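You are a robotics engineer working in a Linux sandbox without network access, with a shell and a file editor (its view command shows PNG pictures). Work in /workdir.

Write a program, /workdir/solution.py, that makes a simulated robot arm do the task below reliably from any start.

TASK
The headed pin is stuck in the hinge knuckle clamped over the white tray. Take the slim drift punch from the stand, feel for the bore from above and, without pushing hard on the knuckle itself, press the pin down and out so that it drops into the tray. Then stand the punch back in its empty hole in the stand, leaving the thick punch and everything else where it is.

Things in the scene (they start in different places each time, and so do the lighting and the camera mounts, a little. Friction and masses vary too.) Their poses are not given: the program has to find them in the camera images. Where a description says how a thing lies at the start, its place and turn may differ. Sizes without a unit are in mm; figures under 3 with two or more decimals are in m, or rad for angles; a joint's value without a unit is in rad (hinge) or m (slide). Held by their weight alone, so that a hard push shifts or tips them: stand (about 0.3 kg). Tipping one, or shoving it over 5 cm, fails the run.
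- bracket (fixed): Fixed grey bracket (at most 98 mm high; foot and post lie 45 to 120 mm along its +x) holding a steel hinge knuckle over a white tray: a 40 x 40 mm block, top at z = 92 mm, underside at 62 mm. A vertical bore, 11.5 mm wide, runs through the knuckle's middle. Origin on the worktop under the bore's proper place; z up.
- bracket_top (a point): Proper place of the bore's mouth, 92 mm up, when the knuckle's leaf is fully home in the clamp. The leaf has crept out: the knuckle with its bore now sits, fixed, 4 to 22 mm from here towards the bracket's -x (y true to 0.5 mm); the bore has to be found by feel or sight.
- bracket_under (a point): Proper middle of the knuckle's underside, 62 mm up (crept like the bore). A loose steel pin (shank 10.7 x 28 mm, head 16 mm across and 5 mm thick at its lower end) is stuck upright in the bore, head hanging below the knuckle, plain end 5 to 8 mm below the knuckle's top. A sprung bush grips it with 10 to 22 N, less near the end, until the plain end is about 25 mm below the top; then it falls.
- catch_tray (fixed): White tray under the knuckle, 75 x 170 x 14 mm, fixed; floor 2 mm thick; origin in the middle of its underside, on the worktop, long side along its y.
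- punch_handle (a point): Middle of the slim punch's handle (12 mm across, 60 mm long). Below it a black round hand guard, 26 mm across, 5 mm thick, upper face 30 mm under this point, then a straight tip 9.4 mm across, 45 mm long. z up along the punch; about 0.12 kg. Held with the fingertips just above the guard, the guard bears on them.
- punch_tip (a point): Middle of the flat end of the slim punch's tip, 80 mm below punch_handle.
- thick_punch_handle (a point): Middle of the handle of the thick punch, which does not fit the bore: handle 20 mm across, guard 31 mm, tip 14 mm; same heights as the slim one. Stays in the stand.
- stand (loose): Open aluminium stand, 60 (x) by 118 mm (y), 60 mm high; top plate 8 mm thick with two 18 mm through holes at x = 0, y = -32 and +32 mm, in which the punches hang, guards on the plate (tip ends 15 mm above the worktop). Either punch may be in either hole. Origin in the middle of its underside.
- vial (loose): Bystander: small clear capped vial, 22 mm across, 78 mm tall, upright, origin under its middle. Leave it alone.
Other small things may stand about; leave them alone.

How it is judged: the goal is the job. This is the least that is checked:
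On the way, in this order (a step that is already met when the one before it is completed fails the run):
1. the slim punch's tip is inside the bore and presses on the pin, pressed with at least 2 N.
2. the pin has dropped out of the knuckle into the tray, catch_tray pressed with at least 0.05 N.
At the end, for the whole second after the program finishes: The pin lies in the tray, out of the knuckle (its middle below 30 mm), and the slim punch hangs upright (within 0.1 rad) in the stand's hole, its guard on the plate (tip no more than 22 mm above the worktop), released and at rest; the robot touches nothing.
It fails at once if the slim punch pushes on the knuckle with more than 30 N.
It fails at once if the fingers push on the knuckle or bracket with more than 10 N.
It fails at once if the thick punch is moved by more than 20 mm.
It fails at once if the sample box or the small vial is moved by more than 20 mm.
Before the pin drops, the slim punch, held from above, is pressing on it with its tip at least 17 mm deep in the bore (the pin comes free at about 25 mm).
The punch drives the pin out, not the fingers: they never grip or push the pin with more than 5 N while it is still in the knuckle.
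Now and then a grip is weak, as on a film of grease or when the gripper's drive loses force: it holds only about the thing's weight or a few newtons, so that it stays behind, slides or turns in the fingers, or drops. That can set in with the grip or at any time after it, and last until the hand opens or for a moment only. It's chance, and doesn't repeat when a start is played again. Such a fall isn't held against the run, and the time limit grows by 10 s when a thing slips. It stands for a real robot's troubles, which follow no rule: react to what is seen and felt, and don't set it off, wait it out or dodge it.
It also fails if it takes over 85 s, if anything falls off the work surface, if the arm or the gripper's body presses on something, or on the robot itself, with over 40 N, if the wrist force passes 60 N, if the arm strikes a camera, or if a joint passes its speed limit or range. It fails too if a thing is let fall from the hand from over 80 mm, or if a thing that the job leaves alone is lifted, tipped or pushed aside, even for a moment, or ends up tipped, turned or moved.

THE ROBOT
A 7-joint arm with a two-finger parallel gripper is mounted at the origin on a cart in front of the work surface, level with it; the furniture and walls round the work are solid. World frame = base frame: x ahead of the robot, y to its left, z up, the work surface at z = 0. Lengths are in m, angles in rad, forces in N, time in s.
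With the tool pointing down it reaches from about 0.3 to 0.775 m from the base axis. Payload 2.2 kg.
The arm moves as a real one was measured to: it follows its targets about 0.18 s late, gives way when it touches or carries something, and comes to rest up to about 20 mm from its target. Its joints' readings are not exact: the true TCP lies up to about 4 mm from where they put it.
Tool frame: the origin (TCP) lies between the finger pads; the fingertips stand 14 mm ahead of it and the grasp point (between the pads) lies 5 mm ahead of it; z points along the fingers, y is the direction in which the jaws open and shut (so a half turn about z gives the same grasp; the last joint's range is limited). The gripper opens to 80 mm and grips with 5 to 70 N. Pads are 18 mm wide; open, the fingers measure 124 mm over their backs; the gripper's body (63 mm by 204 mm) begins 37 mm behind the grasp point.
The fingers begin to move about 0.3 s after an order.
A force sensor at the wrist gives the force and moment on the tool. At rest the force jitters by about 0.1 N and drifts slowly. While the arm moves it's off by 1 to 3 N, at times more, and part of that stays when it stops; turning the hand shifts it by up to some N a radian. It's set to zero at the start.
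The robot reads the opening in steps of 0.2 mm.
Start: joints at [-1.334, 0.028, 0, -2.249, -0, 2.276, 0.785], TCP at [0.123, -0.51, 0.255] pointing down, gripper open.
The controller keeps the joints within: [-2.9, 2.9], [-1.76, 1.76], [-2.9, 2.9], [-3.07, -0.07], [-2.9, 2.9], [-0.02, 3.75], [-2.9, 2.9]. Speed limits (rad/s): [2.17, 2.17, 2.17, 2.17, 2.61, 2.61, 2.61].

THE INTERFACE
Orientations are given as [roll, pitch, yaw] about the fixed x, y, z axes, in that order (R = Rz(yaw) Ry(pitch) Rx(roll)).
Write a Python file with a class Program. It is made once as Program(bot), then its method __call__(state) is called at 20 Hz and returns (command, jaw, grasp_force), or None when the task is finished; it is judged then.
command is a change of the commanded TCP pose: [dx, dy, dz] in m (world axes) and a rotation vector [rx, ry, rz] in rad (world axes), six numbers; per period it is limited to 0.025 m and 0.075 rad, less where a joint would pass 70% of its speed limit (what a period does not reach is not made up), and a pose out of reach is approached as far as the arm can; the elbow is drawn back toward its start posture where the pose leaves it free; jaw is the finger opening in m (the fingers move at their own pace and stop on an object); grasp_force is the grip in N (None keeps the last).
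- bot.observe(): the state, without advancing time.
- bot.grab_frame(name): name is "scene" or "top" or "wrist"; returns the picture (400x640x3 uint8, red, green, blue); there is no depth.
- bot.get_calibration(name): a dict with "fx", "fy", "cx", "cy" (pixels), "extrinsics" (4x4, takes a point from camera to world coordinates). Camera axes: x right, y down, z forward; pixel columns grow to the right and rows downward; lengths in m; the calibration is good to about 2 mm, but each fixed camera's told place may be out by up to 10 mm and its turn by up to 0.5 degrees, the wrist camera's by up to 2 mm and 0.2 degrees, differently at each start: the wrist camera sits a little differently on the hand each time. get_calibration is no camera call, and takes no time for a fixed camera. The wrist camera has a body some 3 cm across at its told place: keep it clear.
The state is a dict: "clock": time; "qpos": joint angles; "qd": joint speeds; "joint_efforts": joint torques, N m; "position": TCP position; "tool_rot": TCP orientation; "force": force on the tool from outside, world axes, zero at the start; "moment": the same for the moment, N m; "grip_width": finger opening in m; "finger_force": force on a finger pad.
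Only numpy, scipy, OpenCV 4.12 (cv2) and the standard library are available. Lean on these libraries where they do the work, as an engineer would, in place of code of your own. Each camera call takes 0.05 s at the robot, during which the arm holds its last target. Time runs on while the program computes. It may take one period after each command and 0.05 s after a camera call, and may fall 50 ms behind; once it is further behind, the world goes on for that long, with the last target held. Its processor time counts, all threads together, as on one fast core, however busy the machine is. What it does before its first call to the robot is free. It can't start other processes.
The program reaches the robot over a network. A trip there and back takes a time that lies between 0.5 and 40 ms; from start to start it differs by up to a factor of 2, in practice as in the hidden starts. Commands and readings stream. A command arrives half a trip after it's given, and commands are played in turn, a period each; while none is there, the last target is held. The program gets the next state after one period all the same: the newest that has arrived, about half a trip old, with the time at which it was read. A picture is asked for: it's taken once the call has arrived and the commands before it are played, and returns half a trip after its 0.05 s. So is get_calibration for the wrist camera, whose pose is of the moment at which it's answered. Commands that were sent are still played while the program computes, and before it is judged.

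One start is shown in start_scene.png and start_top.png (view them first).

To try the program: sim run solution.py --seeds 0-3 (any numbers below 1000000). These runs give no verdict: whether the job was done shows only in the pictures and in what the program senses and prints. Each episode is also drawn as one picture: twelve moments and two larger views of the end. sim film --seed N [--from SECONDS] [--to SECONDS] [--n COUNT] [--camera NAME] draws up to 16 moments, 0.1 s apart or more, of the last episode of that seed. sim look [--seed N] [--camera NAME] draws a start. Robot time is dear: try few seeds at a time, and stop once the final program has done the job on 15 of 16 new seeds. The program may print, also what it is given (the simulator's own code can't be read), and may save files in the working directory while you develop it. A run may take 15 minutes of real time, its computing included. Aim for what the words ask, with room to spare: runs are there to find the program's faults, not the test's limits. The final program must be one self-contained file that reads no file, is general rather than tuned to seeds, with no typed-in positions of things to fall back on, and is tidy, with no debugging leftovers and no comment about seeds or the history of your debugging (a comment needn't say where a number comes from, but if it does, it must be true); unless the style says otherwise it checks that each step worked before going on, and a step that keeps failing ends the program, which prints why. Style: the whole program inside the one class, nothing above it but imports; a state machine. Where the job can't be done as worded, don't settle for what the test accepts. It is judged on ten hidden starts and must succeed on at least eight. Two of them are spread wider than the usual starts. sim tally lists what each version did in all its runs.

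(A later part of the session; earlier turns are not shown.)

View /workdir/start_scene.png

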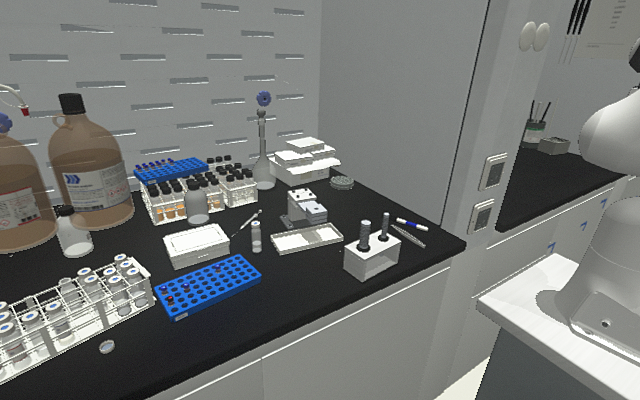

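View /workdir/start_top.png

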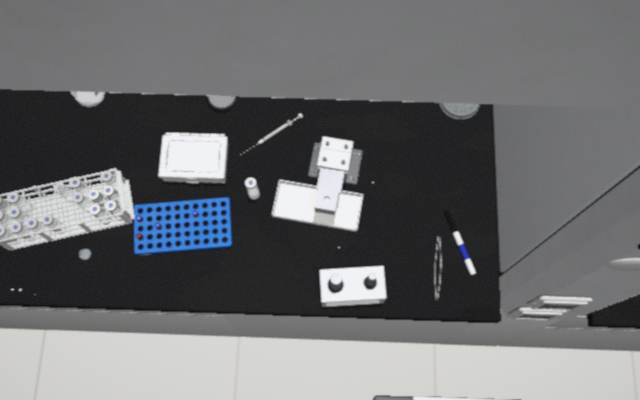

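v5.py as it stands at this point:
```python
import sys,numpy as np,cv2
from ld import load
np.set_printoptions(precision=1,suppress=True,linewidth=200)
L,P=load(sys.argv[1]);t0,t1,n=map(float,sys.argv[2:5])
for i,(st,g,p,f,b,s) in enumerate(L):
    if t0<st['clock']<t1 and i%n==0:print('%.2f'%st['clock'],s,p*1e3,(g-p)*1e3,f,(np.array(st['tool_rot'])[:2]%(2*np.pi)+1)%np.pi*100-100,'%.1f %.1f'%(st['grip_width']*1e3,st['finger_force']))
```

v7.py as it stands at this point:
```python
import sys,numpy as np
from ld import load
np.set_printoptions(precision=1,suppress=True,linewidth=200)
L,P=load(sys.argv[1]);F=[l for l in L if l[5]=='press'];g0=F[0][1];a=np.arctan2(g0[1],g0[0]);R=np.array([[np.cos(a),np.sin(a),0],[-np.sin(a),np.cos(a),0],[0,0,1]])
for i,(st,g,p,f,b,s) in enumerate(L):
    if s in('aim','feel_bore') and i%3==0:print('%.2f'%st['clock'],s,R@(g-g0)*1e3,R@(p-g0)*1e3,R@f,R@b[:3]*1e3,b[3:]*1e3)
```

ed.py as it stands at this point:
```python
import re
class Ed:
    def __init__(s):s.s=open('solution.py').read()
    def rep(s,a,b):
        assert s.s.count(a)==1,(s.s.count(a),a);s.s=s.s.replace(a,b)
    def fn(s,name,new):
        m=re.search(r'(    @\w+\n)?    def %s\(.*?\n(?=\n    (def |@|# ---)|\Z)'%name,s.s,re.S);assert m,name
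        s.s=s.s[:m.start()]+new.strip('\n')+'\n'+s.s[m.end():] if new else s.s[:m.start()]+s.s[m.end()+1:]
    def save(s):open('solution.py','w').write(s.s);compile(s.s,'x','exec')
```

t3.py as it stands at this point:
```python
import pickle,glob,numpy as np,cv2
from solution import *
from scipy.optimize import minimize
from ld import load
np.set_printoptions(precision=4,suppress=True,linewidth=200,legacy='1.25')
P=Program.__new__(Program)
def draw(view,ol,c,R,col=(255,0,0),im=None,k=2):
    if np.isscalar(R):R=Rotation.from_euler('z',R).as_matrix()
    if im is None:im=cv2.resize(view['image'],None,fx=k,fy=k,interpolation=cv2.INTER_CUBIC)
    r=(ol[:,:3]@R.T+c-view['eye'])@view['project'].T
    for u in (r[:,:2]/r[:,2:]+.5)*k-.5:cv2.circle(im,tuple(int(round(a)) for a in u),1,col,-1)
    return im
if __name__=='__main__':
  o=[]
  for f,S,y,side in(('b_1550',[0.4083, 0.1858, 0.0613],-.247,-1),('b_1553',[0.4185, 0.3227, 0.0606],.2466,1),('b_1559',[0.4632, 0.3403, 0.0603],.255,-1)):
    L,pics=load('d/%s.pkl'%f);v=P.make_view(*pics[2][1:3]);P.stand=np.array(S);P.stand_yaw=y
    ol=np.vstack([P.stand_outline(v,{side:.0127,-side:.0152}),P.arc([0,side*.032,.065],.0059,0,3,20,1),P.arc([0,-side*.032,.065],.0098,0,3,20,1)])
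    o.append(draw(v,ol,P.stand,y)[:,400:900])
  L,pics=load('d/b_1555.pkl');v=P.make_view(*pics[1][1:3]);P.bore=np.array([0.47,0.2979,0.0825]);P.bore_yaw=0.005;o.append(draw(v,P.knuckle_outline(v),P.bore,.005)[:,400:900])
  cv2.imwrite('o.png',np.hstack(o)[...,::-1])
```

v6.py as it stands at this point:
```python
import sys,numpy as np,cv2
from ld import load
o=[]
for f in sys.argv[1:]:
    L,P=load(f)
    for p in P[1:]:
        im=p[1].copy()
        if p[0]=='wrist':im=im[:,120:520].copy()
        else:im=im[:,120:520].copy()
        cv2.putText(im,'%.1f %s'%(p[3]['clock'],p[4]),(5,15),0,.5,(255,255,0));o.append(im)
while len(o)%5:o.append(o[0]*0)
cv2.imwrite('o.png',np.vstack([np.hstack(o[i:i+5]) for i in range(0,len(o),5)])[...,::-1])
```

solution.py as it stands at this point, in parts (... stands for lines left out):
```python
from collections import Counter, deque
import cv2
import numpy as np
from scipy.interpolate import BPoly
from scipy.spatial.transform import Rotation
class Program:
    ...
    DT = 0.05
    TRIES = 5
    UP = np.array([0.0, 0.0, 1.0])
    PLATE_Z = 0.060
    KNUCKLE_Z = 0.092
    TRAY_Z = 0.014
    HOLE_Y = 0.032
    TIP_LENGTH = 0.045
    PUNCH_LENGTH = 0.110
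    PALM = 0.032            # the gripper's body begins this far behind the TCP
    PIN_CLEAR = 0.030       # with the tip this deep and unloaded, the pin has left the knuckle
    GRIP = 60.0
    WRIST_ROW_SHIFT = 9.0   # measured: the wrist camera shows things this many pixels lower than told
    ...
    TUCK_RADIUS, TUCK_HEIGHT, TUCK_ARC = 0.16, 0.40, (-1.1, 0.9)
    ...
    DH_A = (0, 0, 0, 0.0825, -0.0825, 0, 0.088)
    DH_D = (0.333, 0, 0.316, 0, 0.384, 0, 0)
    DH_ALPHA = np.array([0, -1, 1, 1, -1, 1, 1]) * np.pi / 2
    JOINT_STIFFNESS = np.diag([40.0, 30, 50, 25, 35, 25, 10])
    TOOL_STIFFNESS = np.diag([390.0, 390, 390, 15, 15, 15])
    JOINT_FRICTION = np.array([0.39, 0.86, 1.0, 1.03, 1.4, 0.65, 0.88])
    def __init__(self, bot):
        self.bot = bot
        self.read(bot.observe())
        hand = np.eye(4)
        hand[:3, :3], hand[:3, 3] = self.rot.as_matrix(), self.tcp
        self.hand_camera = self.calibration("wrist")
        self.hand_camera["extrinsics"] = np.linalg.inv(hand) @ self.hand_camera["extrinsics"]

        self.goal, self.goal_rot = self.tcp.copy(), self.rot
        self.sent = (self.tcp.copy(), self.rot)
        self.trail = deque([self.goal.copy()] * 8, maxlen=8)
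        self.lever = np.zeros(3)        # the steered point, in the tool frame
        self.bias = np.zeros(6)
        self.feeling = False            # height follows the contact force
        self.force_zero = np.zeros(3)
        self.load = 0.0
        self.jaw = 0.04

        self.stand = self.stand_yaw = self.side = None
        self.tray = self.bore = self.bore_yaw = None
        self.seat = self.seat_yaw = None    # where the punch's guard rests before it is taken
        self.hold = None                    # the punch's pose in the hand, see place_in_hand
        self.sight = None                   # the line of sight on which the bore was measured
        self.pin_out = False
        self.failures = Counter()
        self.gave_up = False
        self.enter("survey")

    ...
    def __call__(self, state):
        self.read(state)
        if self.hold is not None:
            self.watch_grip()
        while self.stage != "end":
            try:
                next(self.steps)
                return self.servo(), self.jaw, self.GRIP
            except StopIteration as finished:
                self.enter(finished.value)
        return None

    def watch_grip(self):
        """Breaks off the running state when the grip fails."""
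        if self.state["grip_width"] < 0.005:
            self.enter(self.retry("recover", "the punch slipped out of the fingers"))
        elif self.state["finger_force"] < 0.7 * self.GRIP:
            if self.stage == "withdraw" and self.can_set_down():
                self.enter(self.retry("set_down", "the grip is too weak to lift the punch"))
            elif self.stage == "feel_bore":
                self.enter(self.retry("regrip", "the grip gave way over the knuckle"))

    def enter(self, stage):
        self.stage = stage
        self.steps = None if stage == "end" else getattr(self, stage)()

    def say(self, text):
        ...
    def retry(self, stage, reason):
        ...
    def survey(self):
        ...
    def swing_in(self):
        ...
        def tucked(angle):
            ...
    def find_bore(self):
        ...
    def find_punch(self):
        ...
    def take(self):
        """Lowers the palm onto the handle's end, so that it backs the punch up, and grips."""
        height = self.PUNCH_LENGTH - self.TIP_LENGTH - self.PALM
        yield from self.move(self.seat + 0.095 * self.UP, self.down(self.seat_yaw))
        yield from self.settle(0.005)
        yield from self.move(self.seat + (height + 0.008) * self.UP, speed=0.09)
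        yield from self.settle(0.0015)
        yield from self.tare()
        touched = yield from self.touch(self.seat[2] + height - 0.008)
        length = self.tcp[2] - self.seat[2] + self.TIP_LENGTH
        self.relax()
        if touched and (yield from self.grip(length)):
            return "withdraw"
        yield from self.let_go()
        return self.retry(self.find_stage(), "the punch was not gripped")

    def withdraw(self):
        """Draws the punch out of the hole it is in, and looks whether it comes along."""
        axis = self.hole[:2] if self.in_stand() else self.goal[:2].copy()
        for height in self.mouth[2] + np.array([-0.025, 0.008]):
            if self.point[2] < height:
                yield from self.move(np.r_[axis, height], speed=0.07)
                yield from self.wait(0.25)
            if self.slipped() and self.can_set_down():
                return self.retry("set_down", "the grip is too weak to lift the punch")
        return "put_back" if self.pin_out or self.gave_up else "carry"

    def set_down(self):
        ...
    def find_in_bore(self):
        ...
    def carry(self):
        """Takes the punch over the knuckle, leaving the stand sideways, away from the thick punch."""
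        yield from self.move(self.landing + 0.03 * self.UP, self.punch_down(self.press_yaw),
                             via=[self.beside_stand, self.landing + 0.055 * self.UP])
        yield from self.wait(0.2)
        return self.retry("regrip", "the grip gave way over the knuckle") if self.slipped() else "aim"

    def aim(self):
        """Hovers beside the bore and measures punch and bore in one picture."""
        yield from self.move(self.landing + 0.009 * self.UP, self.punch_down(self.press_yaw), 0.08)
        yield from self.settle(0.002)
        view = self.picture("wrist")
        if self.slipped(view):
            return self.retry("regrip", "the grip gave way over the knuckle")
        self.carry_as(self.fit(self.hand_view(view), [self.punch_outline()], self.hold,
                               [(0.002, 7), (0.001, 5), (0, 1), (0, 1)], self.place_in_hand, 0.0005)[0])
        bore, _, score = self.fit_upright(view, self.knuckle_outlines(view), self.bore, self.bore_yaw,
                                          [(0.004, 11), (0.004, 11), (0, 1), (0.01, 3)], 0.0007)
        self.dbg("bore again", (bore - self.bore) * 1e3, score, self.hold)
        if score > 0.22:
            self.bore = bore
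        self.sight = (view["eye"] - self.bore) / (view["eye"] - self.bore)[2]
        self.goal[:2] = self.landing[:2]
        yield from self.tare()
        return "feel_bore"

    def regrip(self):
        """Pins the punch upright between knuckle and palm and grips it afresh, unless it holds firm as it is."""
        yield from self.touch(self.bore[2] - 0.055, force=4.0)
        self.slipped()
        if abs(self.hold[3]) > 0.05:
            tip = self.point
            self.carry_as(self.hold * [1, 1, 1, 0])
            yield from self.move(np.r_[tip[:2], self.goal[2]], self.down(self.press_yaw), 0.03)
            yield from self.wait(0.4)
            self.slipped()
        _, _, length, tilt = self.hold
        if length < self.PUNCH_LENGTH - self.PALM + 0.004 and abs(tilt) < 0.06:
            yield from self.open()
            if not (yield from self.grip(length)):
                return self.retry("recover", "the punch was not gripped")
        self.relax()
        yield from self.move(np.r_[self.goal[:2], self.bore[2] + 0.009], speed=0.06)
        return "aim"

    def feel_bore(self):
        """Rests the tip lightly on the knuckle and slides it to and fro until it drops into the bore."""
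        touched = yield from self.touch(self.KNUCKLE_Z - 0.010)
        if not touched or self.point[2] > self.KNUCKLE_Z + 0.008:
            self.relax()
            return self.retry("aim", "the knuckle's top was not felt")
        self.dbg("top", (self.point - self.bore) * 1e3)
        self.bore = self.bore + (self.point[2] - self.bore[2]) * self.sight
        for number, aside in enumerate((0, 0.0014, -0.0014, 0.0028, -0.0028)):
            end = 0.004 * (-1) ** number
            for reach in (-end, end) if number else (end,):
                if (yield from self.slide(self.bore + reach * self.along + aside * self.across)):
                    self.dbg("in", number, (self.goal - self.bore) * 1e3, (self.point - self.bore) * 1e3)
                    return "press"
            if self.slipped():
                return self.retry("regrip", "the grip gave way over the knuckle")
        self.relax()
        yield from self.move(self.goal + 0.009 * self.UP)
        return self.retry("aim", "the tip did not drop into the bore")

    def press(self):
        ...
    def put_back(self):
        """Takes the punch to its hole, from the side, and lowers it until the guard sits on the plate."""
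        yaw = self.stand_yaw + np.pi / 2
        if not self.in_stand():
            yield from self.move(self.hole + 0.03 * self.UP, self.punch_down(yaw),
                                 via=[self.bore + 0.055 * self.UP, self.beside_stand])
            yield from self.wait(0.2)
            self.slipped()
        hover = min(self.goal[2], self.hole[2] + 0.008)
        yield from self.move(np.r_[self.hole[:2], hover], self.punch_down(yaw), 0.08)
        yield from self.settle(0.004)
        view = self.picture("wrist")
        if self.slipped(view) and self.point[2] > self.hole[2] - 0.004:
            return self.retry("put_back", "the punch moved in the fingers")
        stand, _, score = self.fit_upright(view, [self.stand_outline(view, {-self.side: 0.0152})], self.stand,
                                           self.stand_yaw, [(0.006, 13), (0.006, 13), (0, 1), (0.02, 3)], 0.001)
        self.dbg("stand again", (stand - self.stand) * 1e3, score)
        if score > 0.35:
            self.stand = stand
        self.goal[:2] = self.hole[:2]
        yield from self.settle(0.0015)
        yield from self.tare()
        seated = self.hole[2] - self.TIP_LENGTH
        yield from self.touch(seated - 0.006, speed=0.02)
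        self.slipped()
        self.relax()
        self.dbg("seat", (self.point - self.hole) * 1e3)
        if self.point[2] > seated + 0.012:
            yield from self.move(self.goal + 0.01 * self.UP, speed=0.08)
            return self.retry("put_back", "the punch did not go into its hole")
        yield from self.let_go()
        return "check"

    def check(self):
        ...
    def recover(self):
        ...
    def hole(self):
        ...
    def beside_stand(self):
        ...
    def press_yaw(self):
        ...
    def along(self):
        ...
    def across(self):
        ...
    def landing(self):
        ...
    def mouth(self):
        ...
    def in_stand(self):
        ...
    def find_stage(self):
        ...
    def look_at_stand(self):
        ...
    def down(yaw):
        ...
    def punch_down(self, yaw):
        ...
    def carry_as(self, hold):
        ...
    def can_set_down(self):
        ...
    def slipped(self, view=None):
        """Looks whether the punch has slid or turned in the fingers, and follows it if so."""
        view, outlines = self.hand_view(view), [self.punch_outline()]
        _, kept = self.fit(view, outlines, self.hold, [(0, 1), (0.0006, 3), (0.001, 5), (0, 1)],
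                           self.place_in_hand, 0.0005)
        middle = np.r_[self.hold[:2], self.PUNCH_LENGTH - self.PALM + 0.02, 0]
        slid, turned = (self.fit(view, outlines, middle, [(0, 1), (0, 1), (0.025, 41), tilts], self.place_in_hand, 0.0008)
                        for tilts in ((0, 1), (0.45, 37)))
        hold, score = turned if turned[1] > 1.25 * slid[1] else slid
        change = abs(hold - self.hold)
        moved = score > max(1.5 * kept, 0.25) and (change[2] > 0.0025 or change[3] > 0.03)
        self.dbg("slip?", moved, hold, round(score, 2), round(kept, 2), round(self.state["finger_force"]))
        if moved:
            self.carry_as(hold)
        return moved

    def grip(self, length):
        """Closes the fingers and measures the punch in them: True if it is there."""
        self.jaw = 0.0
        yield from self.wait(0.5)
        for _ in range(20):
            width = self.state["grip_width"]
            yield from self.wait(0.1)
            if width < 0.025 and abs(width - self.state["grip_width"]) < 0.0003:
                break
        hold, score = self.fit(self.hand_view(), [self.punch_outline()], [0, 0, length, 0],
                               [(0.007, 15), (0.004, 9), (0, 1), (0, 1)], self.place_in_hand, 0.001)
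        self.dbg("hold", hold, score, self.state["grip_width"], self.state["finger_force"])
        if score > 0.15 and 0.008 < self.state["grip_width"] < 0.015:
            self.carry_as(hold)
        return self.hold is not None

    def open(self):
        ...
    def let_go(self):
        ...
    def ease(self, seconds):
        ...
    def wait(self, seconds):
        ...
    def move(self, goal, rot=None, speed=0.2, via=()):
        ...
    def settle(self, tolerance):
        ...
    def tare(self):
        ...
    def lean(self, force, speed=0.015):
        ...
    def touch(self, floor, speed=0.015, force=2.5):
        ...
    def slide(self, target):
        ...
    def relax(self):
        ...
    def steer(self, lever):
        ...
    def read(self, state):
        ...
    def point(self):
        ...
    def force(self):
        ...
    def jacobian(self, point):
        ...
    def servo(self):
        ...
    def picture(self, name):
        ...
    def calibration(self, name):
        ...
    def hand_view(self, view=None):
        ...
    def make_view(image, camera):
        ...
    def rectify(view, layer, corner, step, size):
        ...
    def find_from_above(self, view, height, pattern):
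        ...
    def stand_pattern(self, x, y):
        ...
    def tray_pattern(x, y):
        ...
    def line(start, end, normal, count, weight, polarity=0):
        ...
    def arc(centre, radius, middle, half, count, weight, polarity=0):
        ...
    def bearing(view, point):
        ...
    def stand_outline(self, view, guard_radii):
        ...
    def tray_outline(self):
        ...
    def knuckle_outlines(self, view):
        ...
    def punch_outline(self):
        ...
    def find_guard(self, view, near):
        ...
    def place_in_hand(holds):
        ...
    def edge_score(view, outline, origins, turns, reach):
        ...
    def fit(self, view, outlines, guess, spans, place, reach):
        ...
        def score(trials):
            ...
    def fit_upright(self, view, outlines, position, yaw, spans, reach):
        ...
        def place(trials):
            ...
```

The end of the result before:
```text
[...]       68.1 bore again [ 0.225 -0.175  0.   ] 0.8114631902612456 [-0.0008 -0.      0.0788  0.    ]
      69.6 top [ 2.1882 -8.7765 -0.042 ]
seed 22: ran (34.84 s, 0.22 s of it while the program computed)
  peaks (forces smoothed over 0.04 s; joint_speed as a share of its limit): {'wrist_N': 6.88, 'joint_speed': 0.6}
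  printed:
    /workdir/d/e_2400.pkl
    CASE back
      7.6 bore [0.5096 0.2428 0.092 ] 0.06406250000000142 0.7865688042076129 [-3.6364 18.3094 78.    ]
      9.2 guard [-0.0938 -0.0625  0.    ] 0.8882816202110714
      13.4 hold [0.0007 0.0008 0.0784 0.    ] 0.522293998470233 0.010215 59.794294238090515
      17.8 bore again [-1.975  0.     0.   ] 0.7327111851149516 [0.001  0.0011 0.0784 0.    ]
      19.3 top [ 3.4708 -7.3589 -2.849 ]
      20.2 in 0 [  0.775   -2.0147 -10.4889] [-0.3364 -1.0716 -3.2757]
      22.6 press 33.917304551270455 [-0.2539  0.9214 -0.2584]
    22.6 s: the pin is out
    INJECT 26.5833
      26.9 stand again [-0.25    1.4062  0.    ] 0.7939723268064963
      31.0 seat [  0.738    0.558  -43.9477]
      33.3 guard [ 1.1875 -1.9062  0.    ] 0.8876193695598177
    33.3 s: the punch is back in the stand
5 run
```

```bash
cd /workdir; python3 v5.py d/e_2367.pkl 26.4 29.6 3; python3 v7.py d/e_2369.pkl 2>&1 | tail -1; python3 v5.py d/e_2369.pkl 19 37 5; sed -i 's/for p in P\[1:\]:/for p in P[5:17]:/' v6.py;  python3 v6.py d/e_2367.pkl d/e_2369.pkl
```

View /workdir/o.png

```text
26.43 withdraw [643.8 270.6  68.8] [-1.1 -0.1 16.8] [-0.5  0.7 -0.8] [-0.3 -0.2] 10.2 60.0
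26.57 withdraw [643.8 270.3  76.7] [-1.1  0.2 18.2] [-1.2  0.7 -1. ] [-0.3 -0.1] 10.2 60.0
26.73 withdraw [643.8 269.8  88. ] [-1.   0.8 12. ] [-0.8  0.6  0.1] [-0.5 -0.1] 10.2 60.0
26.88 withdraw [643.9 269.   98. ] [-1.2  1.6  2.3] [0.2 0.6 0.4] [-0.6 -0. ] 10.2 60.0
27.02 withdraw [644.3 268.2 102.9] [-1.6  2.4 -2.5] [-0.1  0.1  0.6] [-0.8  0.1] 11.1 3.0
27.25 put_back [644.  269.2 103.1] [-1.6  1.5  2.8] [-0.1  0.3  1.1] [-0.8  0.1] 12.5 0.0
27.40 put_back [643.5 269.8 103.8] [-5.1 -1.2 15.2] [0.1 0.3 0.8] [-0.8  0.1] 12.5 0.0
27.55 put_back [642.7 269.6 109.5] [-17.9  -8.7  21.2] [ 0.6 -0.   0.1] [-0.7  0.2] 12.5 0.0
27.70 put_back [642.3 267.3 122.8] [-42.9 -19.3  10.2] [1.4 0.6 1.6] [-1.4  0.4] 12.5 0.0
27.85 put_back [629.9 258.1 133.4] [-63.  -23.3 -10.3] [1.4 0.5 2.1] [-1.   0.8] 12.5 0.0
28.00 put_back [605.3 246.6 134.5] [-68.6 -20.3 -28. ] [1.2 0.4 1.4] [-0.6  1.2] 12.5 0.0
28.15 put_back [573.3 235.7 122.9] [-55.7 -12.7 -29.9] [-0.5  0.1  1.6] [-0.5  1.2] 12.5 0.0
28.30 put_back [542.  227.8 105.1] [-28.3  -5.3 -15.1] [-0.8 -0.5  1.4] [-0.3  1.1] 12.5 0.0
28.45 put_back [521.9 223.1  92.7] [-8.2 -0.6 -2.7] [-0.8 -0.8  0.2] [-0.   1.1] 12.5 0.0
28.68 put_back [515.8 221.   91.8] [-2.   1.5 -5.6] [-0.3 -0.4  1.4] [-0.1  1. ] 12.5 0.0
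28.83 put_back [515.6 221.   92.3] [ -1.9   1.5 -14.8] [-0.  -0.4  1.5] [-0.2  1. ] 12.5 0.0
28.98 put_back [514.  220.3  89.1] [ -0.3   2.2 -19.3] [-0.4 -0.6  1.3] [-0.4  0.9] 12.5 0.0
29.13 put_back [512.6 219.5  81.8] [  1.2   3.  -13.8] [-0.3 -0.6  1.2] [-0.5  0.9] 12.5 0.0
29.28 put_back [511.9 219.1  74.4] [ 1.9  3.4 -6.4] [-0.6 -0.6  1.7] [-0.2  1.1] 12.5 0.0
29.43 put_back [511.5 219.2  71.1] [ 2.3  3.3 -3.1] [ 0.1 -0.5  1.4] [-0.   1.2] 12.5 0.0
29.58 put_back [511.4 220.   70.5] [ 3.   3.1 -2.5] [ 0.  -0.4  1.5] [-0.1  1.1] 12.5 0.0
IndexError: list index out of range
19.07 aim [586.6 311.8 101.8] [ 1.6 -3.4 -0.8] [ 0.8 -0.7 -1.3] [ 0.8 -1. ] 10.2 59.8
19.32 aim [588.  310.4  99.4] [ 0.2 -2.   1.6] [ 0.7 -0.7 -1. ] [ 0.7 -0.9] 10.2 59.8
19.66 regrip [589.5 308.7  95.6] [-1.3 -0.2 -2.5] [ 0.6 -0.8  0. ] [ 0.5 -0.7] 12.5 0.0
19.91 regrip [590.6 308.4  95.5] [-2.4  0.  -6.2] [ 1.  -0.7  0.2] [ 0.1 -0.7] 12.5 0.0
20.16 regrip [589.4 308.1  92.8] [-1.3  0.3 -7.3] [ 0.6 -0.9  0.2] [ 0.1 -0.5] 12.5 0.0
20.41 regrip [588.3 308.2  88.8] [-0.2  0.3 -7. ] [ 0.4 -0.6 -0.1] [ 0.1 -0.4] 12.5 0.0
20.66 regrip [588.6 308.3  85.7] [-0.5  0.2 -7.7] [ 0.5 -0.9  1.5] [-0.1 -0.4] 12.5 0.5
20.91 regrip [588.7 308.3  85.7] [ -0.5   0.1 -11.2] [ 0.2 -0.9  3.4] [-0.1 -0.3] 12.5 0.6
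21.23 regrip [588.7 308.5  85.8] [-0.5 -0.   4.3] [ 0.6 -0.8  0.6] [-0.1 -0.2] 12.5 0.5
21.48 regrip [589.4 308.9  88.8] [-1.3 -0.4 11. ] [ 0.4 -0.3 -0.3] [-0.5 -0.2] 12.5 0.0
21.73 aim [589.6 308.8  98.6] [-1.4 -0.3  2.4] [ 0.2 -0.1  0.4] [-0.8 -0.2] 12.5 0.0
21.98 regrip [589.7 308.8  84.9] [-1.6 -0.4 -2.7] [ 0.5 -0.7 -0.1] [-0.9 -0.1] 12.5 0.0
22.31 regrip [589.5 308.8  84.8] [-1.4 -0.3 -6.2] [ 0.6 -0.6 -0.4] [-0.9  0. ] 12.5 0.0
22.56 regrip [587.7 307.7  82.6] [ 0.4  0.8 -7.8] [ 0.7 -0.6  0. ] [-0.4  0.1] 12.5 0.0
22.81 regrip [586.2 307.2  78.8] [ 1.9  1.3 -7.8] [ 0.5 -0.6  0.7] [0.1 0.1] 12.5 0.2
23.06 regrip [585.3 306.9  76.3] [ 2.8  1.6 -9.1] [ 0.4 -0.4  1.2] [0.5 0.1] 12.5 0.6
23.31 regrip [585.  306.8  74.5] [  3.1   1.7 -11. ] [ 0.4 -0.4  1.9] [0.7 0.1] 12.5 0.8
23.56 regrip [585.7 307.1  70.5] [  2.5   1.4 -10.7] [ 0.6 -0.3  1.3] [0.7 0.1] 12.5 0.5
23.81 regrip [587.3 308.   67.7] [  0.9   0.5 -11.3] [-0.2 -0.6  3.2] [0.6 0.1] 12.5 1.1
24.13 regrip [587.5 308.5  85.7] [ -0.    1.1 -12.3] [-0.8 -0.7  4.7] [0.5 0.1] 12.5 1.4
24.38 regrip [586.9 309.6  85.7] [ -2.5   5.  -12.3] [-0.2 -0.6  3. ] [0.5 0.2] 12.5 0.5
24.63 regrip [584.7 314.3  85.3] [ -3.1   4.9 -11.8] [ 0.  -0.7  2.3] [0.4 0.2] 12.5 0.3
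24.88 regrip [582.5 321.   84.4] [ -1.2  -1.4 -11. ] [ 0.4 -0.1  1.5] [0.  0.1] 12.5 0.2
25.13 regrip [582.4 322.4  84. ] [ -1.1  -2.8 -10.6] [ 0.  -0.5  2.1] [-0.2  0.1] 12.5 0.5
25.45 regrip [582.3 322.4  88. ] [ -1.   -2.8 -10.5] [-0.2 -0.4  2.7] [-0.2  0.1] 12.5 0.4
25.70 regrip [582.6 322.2  88. ] [ -1.3  -2.6 -10.5] [ 0.1 -0.1  2.9] [-0.3  0.2] 21.6 0.0
25.95 regrip [583.1 321.7  88. ] [ -1.8  -2.1 -10.5] [-0.1  0.3  3.5] [-0.4  0.2] 39.5 0.0
26.20 regrip [583.4 321.2  88. ] [ -2.1  -1.6 -10.5] [-0.2  0.2  4.3] [-0.4  0.3] 38.8 0.0
26.45 regrip [583.1 321.   88. ] [ -1.8  -1.3 -10.5] [-0.1  0.1  4.7] [-0.3  0.3] 16.1 0.0
26.77 regrip [581.7 320.3  87.9] [-0.9 -0.4  1.3] [0.2 0.3 4.2] [-0.2  0.3] 10.4 59.9
27.02 regrip [582.1 319.1  89.4] [-1.4  0.8  8.9] [ 0.2 -0.4 -1.4] [-0.4  0.4] 10.4 59.9
27.27 aim [581.9 318.3  96.3] [-0.3  0.2  4.7] [ 0.8 -0.5 -1.6] [-0.4  0.4] 10.4 59.9
27.52 aim [581.4 317.3 102.4] [ 5.9 -7.5 -1.4] [ 0.2 -0.5 -0.9] [-0.2  0.5] 10.4 59.9
27.77 aim [585.1 309.7 102.3] [ 3.  -1.2 -1.3] [ 0.5 -0.5 -1. ] [-0.1  0.7] 10.4 59.9
28.02 aim [587.7 304.7 102.3] [ 0.5  3.7 -1.3] [ 0.4 -0.6 -1. ] [-0.1  0.4] 10.4 59.9
28.27 aim [587.5 305.2 102.3] [ 0.7  3.3 -1.3] [ 0.5 -0.6 -1.2] [-0.1  0.2] 10.4 59.9
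28.52 aim [587.1 305.9 102.2] [ 1.1  2.6 -1.2] [ 0.5 -0.6 -1.4] [-0.1  0.2] 10.4 59.9
28.77 aim [586.6 306.9 101.6] [ 1.6  1.6 -0.6] [ 0.5 -0.8 -1.2] [0.  0.2] 10.4 59.9
29.02 aim [587.4 307.5 101.2] [ 0.7  1.  -0.2] [ 0.7 -0.9 -1.3] [0.1 0.2] 10.4 59.9
29.35 feel_bore [587.9 307.9 100.9] [-1.7 -0.2 -1.4] [-0.1  0.1 -0.1] [0.  0.2] 10.4 59.9
29.60 feel_bore [587.6 307.9 100.2] [-1.5 -0.1 -4.5] [-0.   0.1  0.2] [0.1 0.1] 10.4 59.9
29.85 feel_bore [586.3 307.4  96.8] [-0.2  0.4 -4.8] [-0.3  0.6  0.2] [0.6 0.1] 10.4 59.9
30.10 feel_bore [586.1 307.4  92.9] [ 0.1  0.4 -4.7] [-0.5  0.3  0. ] [0.6 0.1] 10.4 59.9
30.35 feel_bore [586.5 307.6  89.2] [-0.3  0.1 -4.7] [-0.2  0.2  0.5] [0.6 0.1] 10.4 59.9
30.60 feel_bore [587.  308.   88.9] [-1.1  0.1 -5.5] [-0.8 -0.1  3.4] [0.3 0.1] 10.4 59.9
30.85 feel_bore [586.9 308.2  88.9] [-1.3  0.7 -4.9] [-0.3 -0.5  3.5] [0.3 0.1] 10.4 59.9
31.10 feel_bore [586.7 308.6  88.9] [-1.5  0.9 -4.3] [ 0.2 -0.6  3.5] [0.3 0.1] 10.4 59.9
31.35 feel_bore [585.6 309.8  88.9] [-0.8  0.5 -4.1] [ 0.1 -0.1  3.1] [0.3 0.1] 10.4 59.9
31.60 feel_bore [584.9 310.6  88.9] [-0.9  1.3 -4. ] [-0.1 -0.3  3.3] [0.1 0.1] 10.4 59.9
31.85 feel_bore [584.2 312.   88.9] [-1.   1.5 -3.6] [ 0.1 -0.7  3.5] [0.1 0.1] 10.4 59.9
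32.10 feel_bore [583.2 313.8  88.9] [-0.9  1.2 -3.6] [-0.  -0.4  2.9] [0.1 0.1] 10.4 59.9
32.35 feel_bore [581.9 315.8  88.7] [-0.4  0.8 -3.5] [0.  0.1 2.6] [0.1 0.1] 10.4 59.9
32.60 feel_bore [580.7 317.4  88.5] [ 0.5 -0.3 -4.2] [0.2 0.3 1.3] [0.2 0.1] 10.4 59.9
32.85 feel_bore [580.4 317.8  88.3] [ 0.4 -0.7 -4.9] [-0.3  0.1  2.6] [0.2 0.1] 10.4 59.9
33.17 feel_bore [580.4 317.7  88.2] [-0.4 -1.2 -4.2] [0.  0.6 3.7] [-0.1  0.1] 10.4 59.9
33.42 feel_bore [579.9 317.5  88.2] [ 0.1 -1.  -4.2] [-0.2  1.   3.5] [-0.1  0.1] 10.4 59.9
33.67 feel_bore [579.7 317.4  88.3] [ 0.9 -2.1 -4.3] [0.4 1.2 2.8] [-0.1  0.1] 10.4 59.9
33.92 feel_bore [579.7 317.4  88.3] [ 1.7 -3.6 -4. ] [-0.3  1.2  2.9] [-0.1  0.1] 10.4 59.9
34.17 feel_bore [579.9 316.9  88.3] [ 2.3 -4.7 -3.8] [-0.8  2.   3.3] [-0.1  0.1] 10.4 59.9
34.42 feel_bore [581.4 314.1  88.8] [ 1.7 -3.4 -4.1] [-0.9  1.5  3.3] [-0.2  0.1] 10.4 59.9
34.67 feel_bore [583.7 309.9  88.9] [ 0.1 -0.5 -3.8] [-0.2  1.   3.3] [-0.2  0.1] 10.4 59.9
34.92 feel_bore [584.4 308.5  89. ] [-0.7  1.  -3.5] [-0.2  0.6  3. ] [-0.2 -0.1] 10.4 59.9
35.23 feel_bore [584.4 308.5  88.9] [ 0.5  1.6 -3.4] [-0.   0.7  3.1] [-0.2 -0.1] 10.4 59.9
35.48 feel_bore [584.4 308.5  88.9] [ 1.2  2.  -3.4] [0.1 0.7 3. ] [-0.2 -0.1] 10.4 59.9
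35.73 feel_bore [584.4 308.5  89. ] [ 1.8  2.3 -3.4] [-0.2  0.5  2.9] [-0.2 -0.1] 10.4 59.9
35.98 feel_bore [584.5 308.6  89.1] [ 1.7  2.2 -4.6] [-0.7  0.2  1.9] [-0.2 -0.1] 10.4 59.9
36.23 feel_bore [586.6 309.7  89. ] [-0.8  1.8 -5.4] [-0.6  0.1  2.7] [-0.4 -0.1] 10.4 59.9
36.48 feel_bore [587.8 310.6  89. ] [-2.5  1.7 -5.4] [-0.1 -0.3  2.8] [-0.5 -0.1] 10.4 59.9
36.73 feel_bore [587.3 311.6  89. ] [-2.3  1.4 -5.4] [-0.  -0.4  3.1] [-0.5 -0.1] 10.4 59.9
36.98 feel_bore [586.4 313.3  89. ] [-1.8  0.3 -5.5] [ 0.4 -0.2  2.9] [-0.5 -0.1] 10.4 59.9
```

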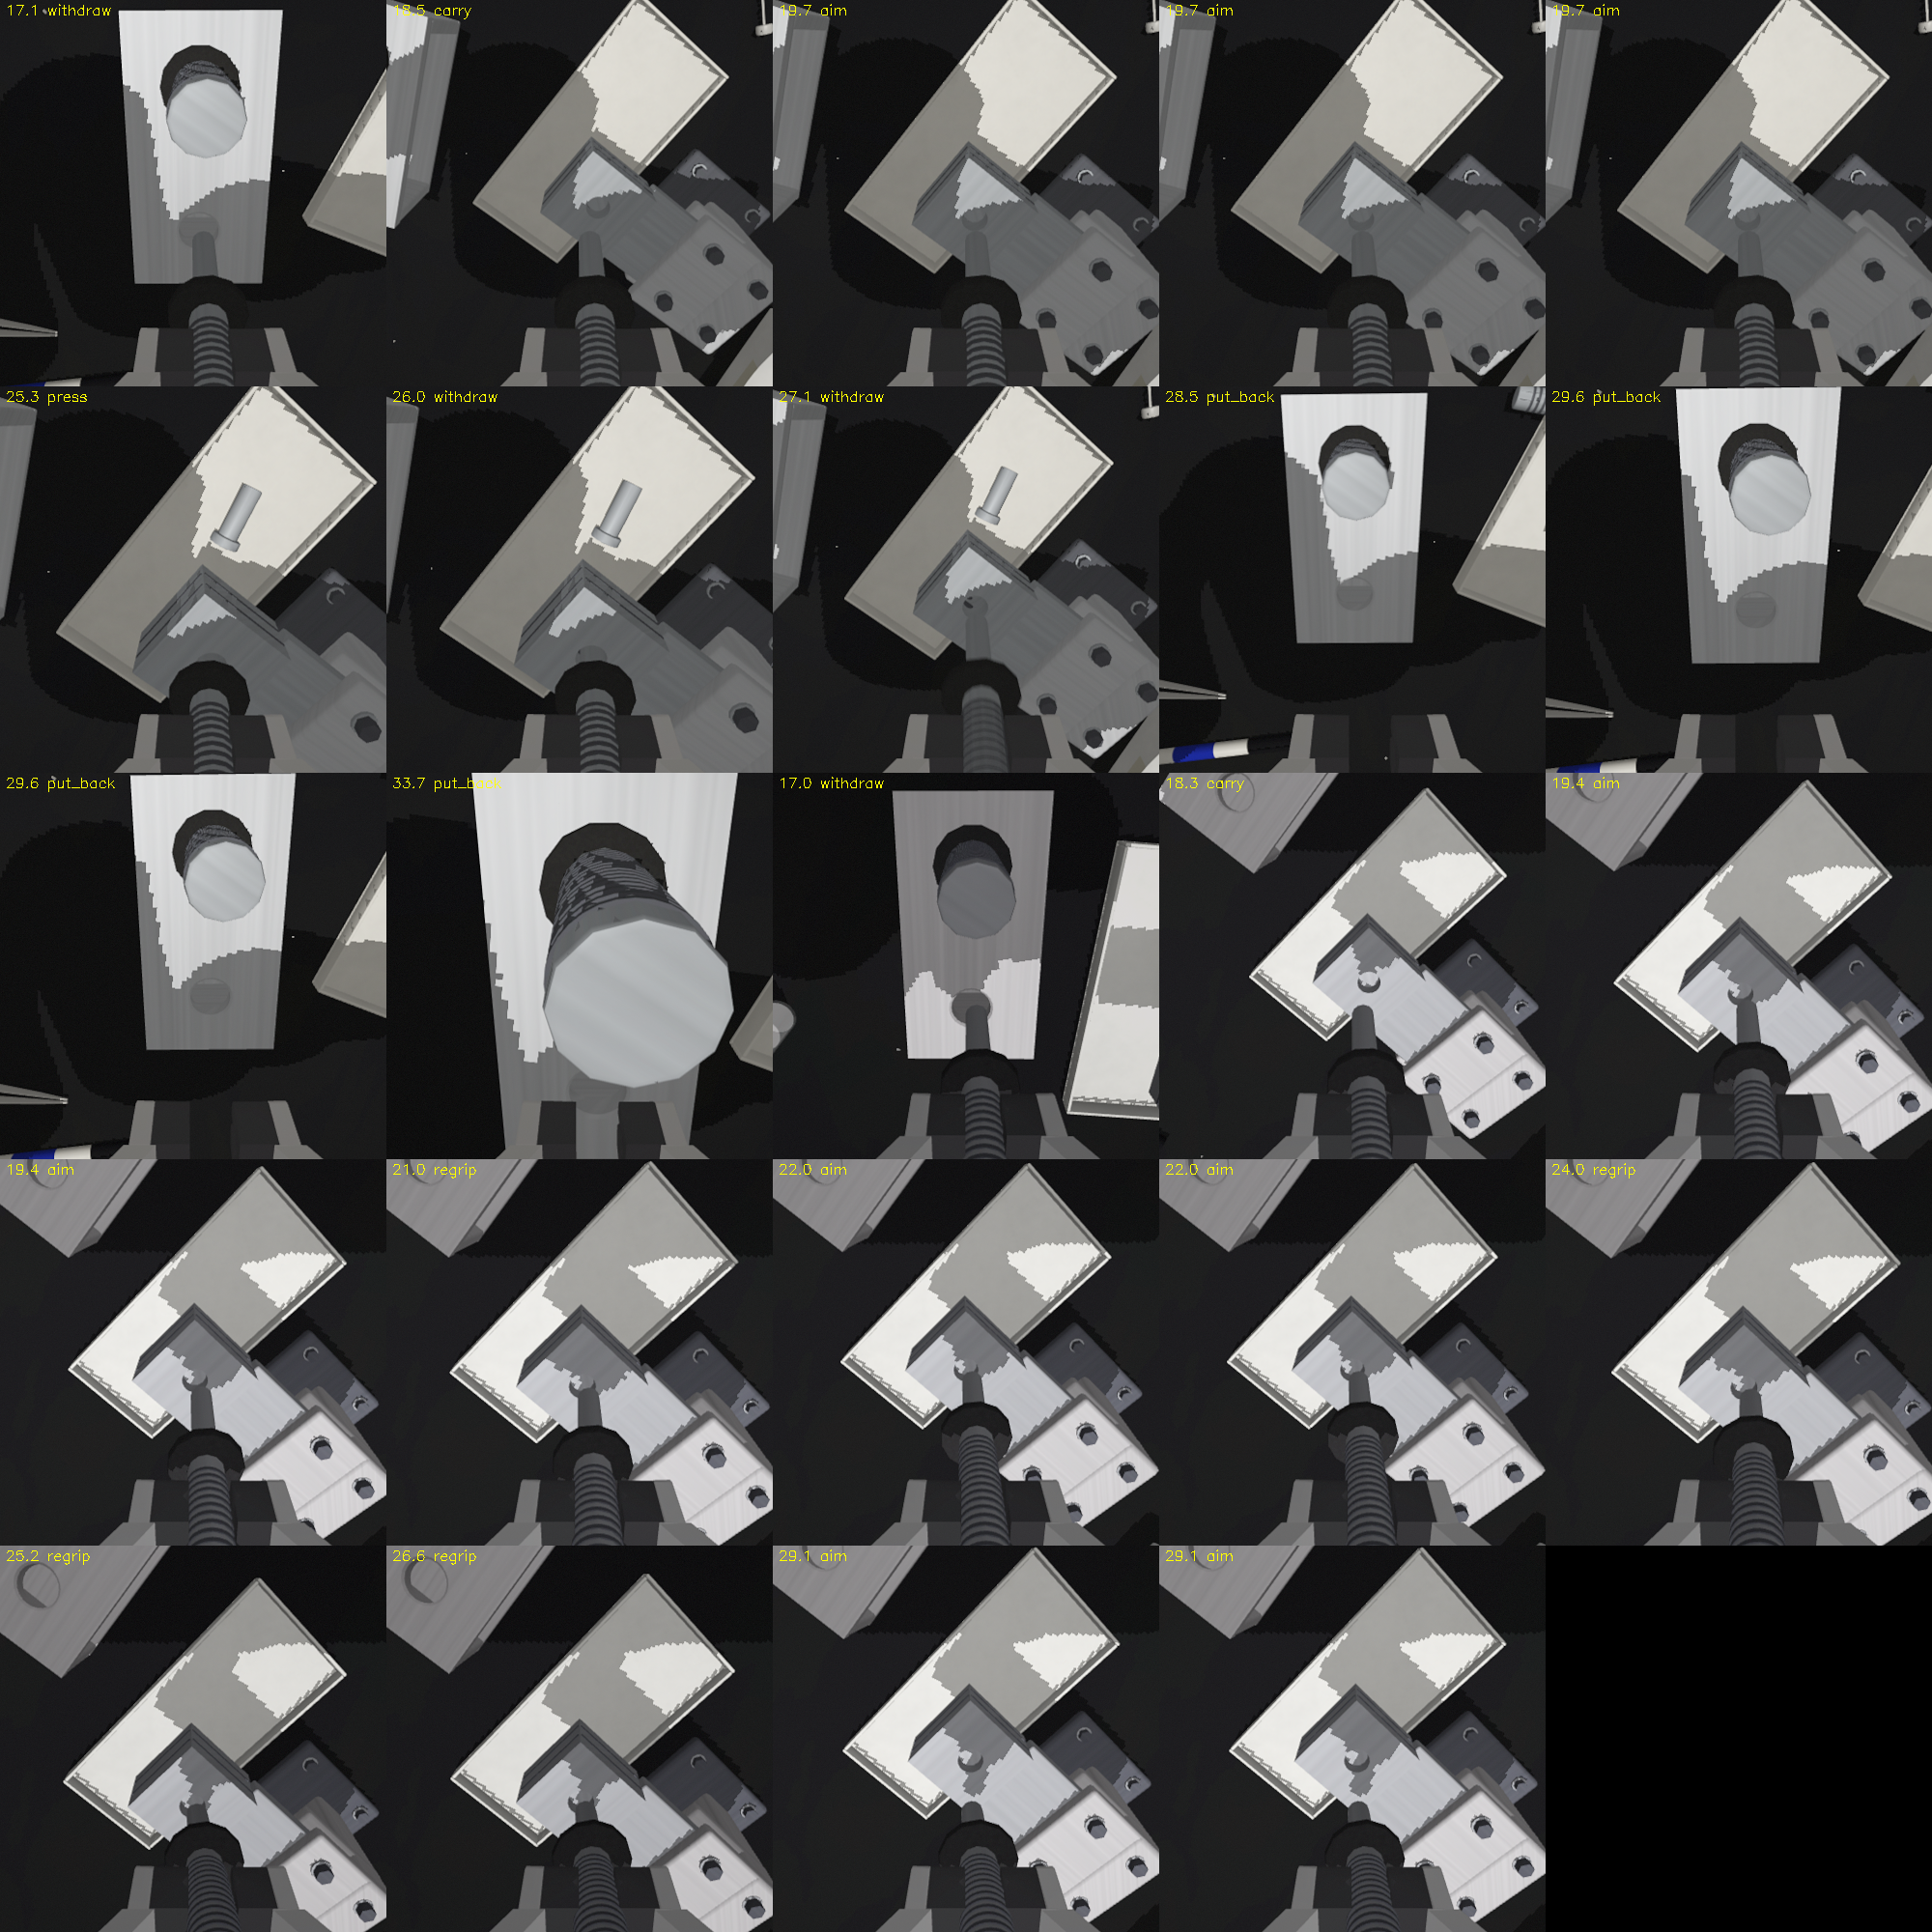

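```bash
cd /workdir; python3 - <<'E'
from ed import Ed
e=Ed()
e.fn('watch_grip','''
    def watch_grip(self):
        """Breaks off the running state when the grip fails."""
        if self.state["grip_width"] < 0.005:
            self.enter(self.retry("recover", "the punch slipped out of the fingers"))
        elif self.grip_weak() and self.over_support():
            backed_by_palm = self.stage in ("regrip", "press") or (self.stage == "put_back" and self.in_stand())
            if not backed_by_palm:
                self.enter(self.retry("regrip", "the grip gave way"))
''')
e.fn('can_set_down','''
    def grip_weak(self):
        return self.state["finger_force"] < 0.7 * self.GRIP

    def over_support(self):
        """Whether the tip is in, or close above, the stand's hole or the knuckle."""
        offset = self.point - self.mouth
        return np.linalg.norm(offset[:2]) < 0.013 and offset[2] < 0.035
''')
e.fn('set_down','')
e.rep('''            if self.slipped() and self.can_set_down():
                return self.retry("set_down", "the grip is too weak to lift the punch")''','''            if self.slipped():
                return self.retry("regrip", "the grip gave way")''')
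e.s=e.s.replace("the grip gave way over the knuckle","the grip gave way")
e.fn('regrip','''
    def regrip(self):
        """Sets the punch down where it is and grips it afresh, unless that could let it topple."""
        self.goal[:2] = (self.hole if self.in_stand() else self.point)[:2]
        self.relax()
        yield from self.touch(self.mouth[2] - 0.09, speed=0.025, force=4.0)
        self.slipped()
        hanging = self.point[2] < self.mouth[2] - 0.03
        if not hanging and abs(self.hold[3]) > 0.05:
            # With its tip pinned, a loose punch is righted by moving the hand back over the tip.
            tip = self.point
            self.carry_as(self.hold * [1, 1, 1, 0])
            yield from self.move(np.r_[tip[:2], self.goal[2]], speed=0.03)
            yield from self.wait(0.4)
            self.slipped()
        gap = self.hold[2] - self.length
        if hanging or gap < 0.004 or (gap < 0.008 and self.grip_weak()):
            yield from self.open()
            yield from self.touch(self.point[2] - gap - 0.01)
            if not (yield from self.grip()):
                return self.retry("recover", "the punch was not gripped")
        self.relax()
        if self.in_stand() or self.pin_out or self.gave_up:
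            return "withdraw"
        yield from self.move(np.r_[self.goal[:2], self.bore[2] + 0.009], speed=0.06)
        return "aim"
''')
e.rep("        length = self.tcp[2] - self.seat[2] + self.TIP_LENGTH\n","        self.length = self.tcp[2] - self.seat[2] + self.TIP_LENGTH\n")
e.rep("if touched and (yield from self.grip(length)):","if touched and (yield from self.grip()):")
e.rep("def grip(self, length):","def grip(self):")
e.rep("[0, 0, length, 0]","[0, 0, self.length, 0]")
e.rep("        self.hold = None   ","        self.length = None                  # from the TCP to the tip, with the palm on the handle\n        self.hold = None   ")
e.rep("middle = np.r_[self.hold[:2], self.PUNCH_LENGTH - self.PALM + 0.02, 0]","middle = np.r_[self.hold[:2], self.length + 0.021, 0]")
e.rep('''        self.carry_as(self.fit(self.hand_view(view), [self.punch_outline()], self.hold,
                               [(0.002, 7), (0.001, 5), (0, 1), (0, 1)], self.place_in_hand, 0.0005)[0])
''','''        if self.sight_tip(view):
            return self.retry("aim", "the punch is askew in the fingers")
''')
e.rep("if self.slipped(view) and self.point[2] > self.hole[2] - 0.004:\n            return self.retry(\"put_back\", \"the punch moved in the fingers\")",
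"moved = self.slipped(view)\n        if self.point[2] > self.hole[2] - 0.004 and (moved or self.sight_tip(view)):\n            return self.retry(\"put_back\", \"the punch is askew in the fingers\")")
e.rep('''    def grip(self):''','''    def sight_tip(self, view):
        """Refines the hold while the tip is in plain view: True if the punch proves to be swung about its guard."""
        def swing(holds):
            return holds - np.outer(holds[:, 3] - self.hold[3], [self.hold[2] - self.TIP_LENGTH, 0, 0, 0])

        view, outlines = self.hand_view(view), [self.punch_outline()]
        straight, swung = (self.fit(view, outlines, self.hold, [(0.002, 7), (0.001, 5), (0, 1), tilts],
                                    lambda holds: self.place_in_hand(swing(holds)), 0.0005)
                           for tilts in ((0, 1), (0.3, 41)))
        askew = swung[1] > 1.08 * straight[1] and abs(swung[0][3] - self.hold[3]) > 0.04
        self.dbg("tip", straight, swung, askew)
        self.carry_as(swing(swung[0][None])[0] if askew else straight[0])
        return askew

    def grip(self):''')
e.rep("end = 0.004 * (-1) ** number","end = 0.005 * (-1) ** number")
e.save()
E
cat > t11.py <<'E'
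from t3 import *
import glob
P.carry_as=lambda h:None
for f in sorted(glob.glob('d/[cde]_*')):
    L,pics=load(f);P.hand_camera=[p for p in pics if p[0]=='hand'][0][2];out=[]
    P.dbg=lambda t,a,b,k:out.append('%s %.2f (%.2f)%s'%(stage[:3],b[1]/a[1],b[0][3],'!!'*int(k)))
    for k,im,c,st,stage,hold in pics:
        if k=='world' and stage in('aim','put_back') and hold is not None:P.hold=hold;P.sight_tip({'image':im})
    print(f,*out,sep=' | ')
E
python3 t11.py
```

```text
d/c_1833.pkl | aim 1.07 (0.03)
d/c_1836.pkl | aim 1.04 (0.02)
d/c_1837.pkl | aim 1.04 (0.02)
d/c_1840.pkl | aim 1.01 (0.01)
d/c_1868.pkl | aim 1.02 (0.02)
d/c_1871.pkl | aim 1.00 (-0.00)
d/c_1874.pkl | aim 1.06 (0.02)
d/c_1887.pkl | aim 1.02 (0.01)
d/d_2063.pkl | aim 1.02 (0.01) | put 1.12 (0.03)
d/d_2064.pkl | aim 1.01 (0.01) | put 1.07 (0.02)
d/d_2065.pkl | aim 1.02 (0.01) | put 1.08 (0.03)
d/d_2067.pkl | aim 1.01 (0.01) | put 1.02 (0.01)
d/d_2097.pkl | aim 1.00 (-0.00) | put 1.00 (0.01)
d/d_2107.pkl | aim 1.01 (0.01) | put 1.03 (0.03)
d/d_2116.pkl | aim 1.03 (0.02) | put 1.04 (0.04)
d/d_2119.pkl | aim 1.05 (0.02) | put 1.06 (0.02)
d/e_2365.pkl | aim 1.00 (0.01) | put 1.02 (0.01)
d/e_2367.pkl | aim 1.04 (0.02) | put 1.39 (0.21)!!
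d/e_2369.pkl | aim 0.95 (-0.09) | aim 1.56 (0.22)!! | aim 1.17 (-0.21)!! | aim 1.12 (-0.21)!! | aim 1.17 (-0.21)!!
d/e_2370.pkl | aim 1.01 (0.01) | aim 1.00 (0.00) | put 1.00 (0.00)
d/e_2400.pkl | aim 1.07 (0.03) | put 1.09 (0.04)
```

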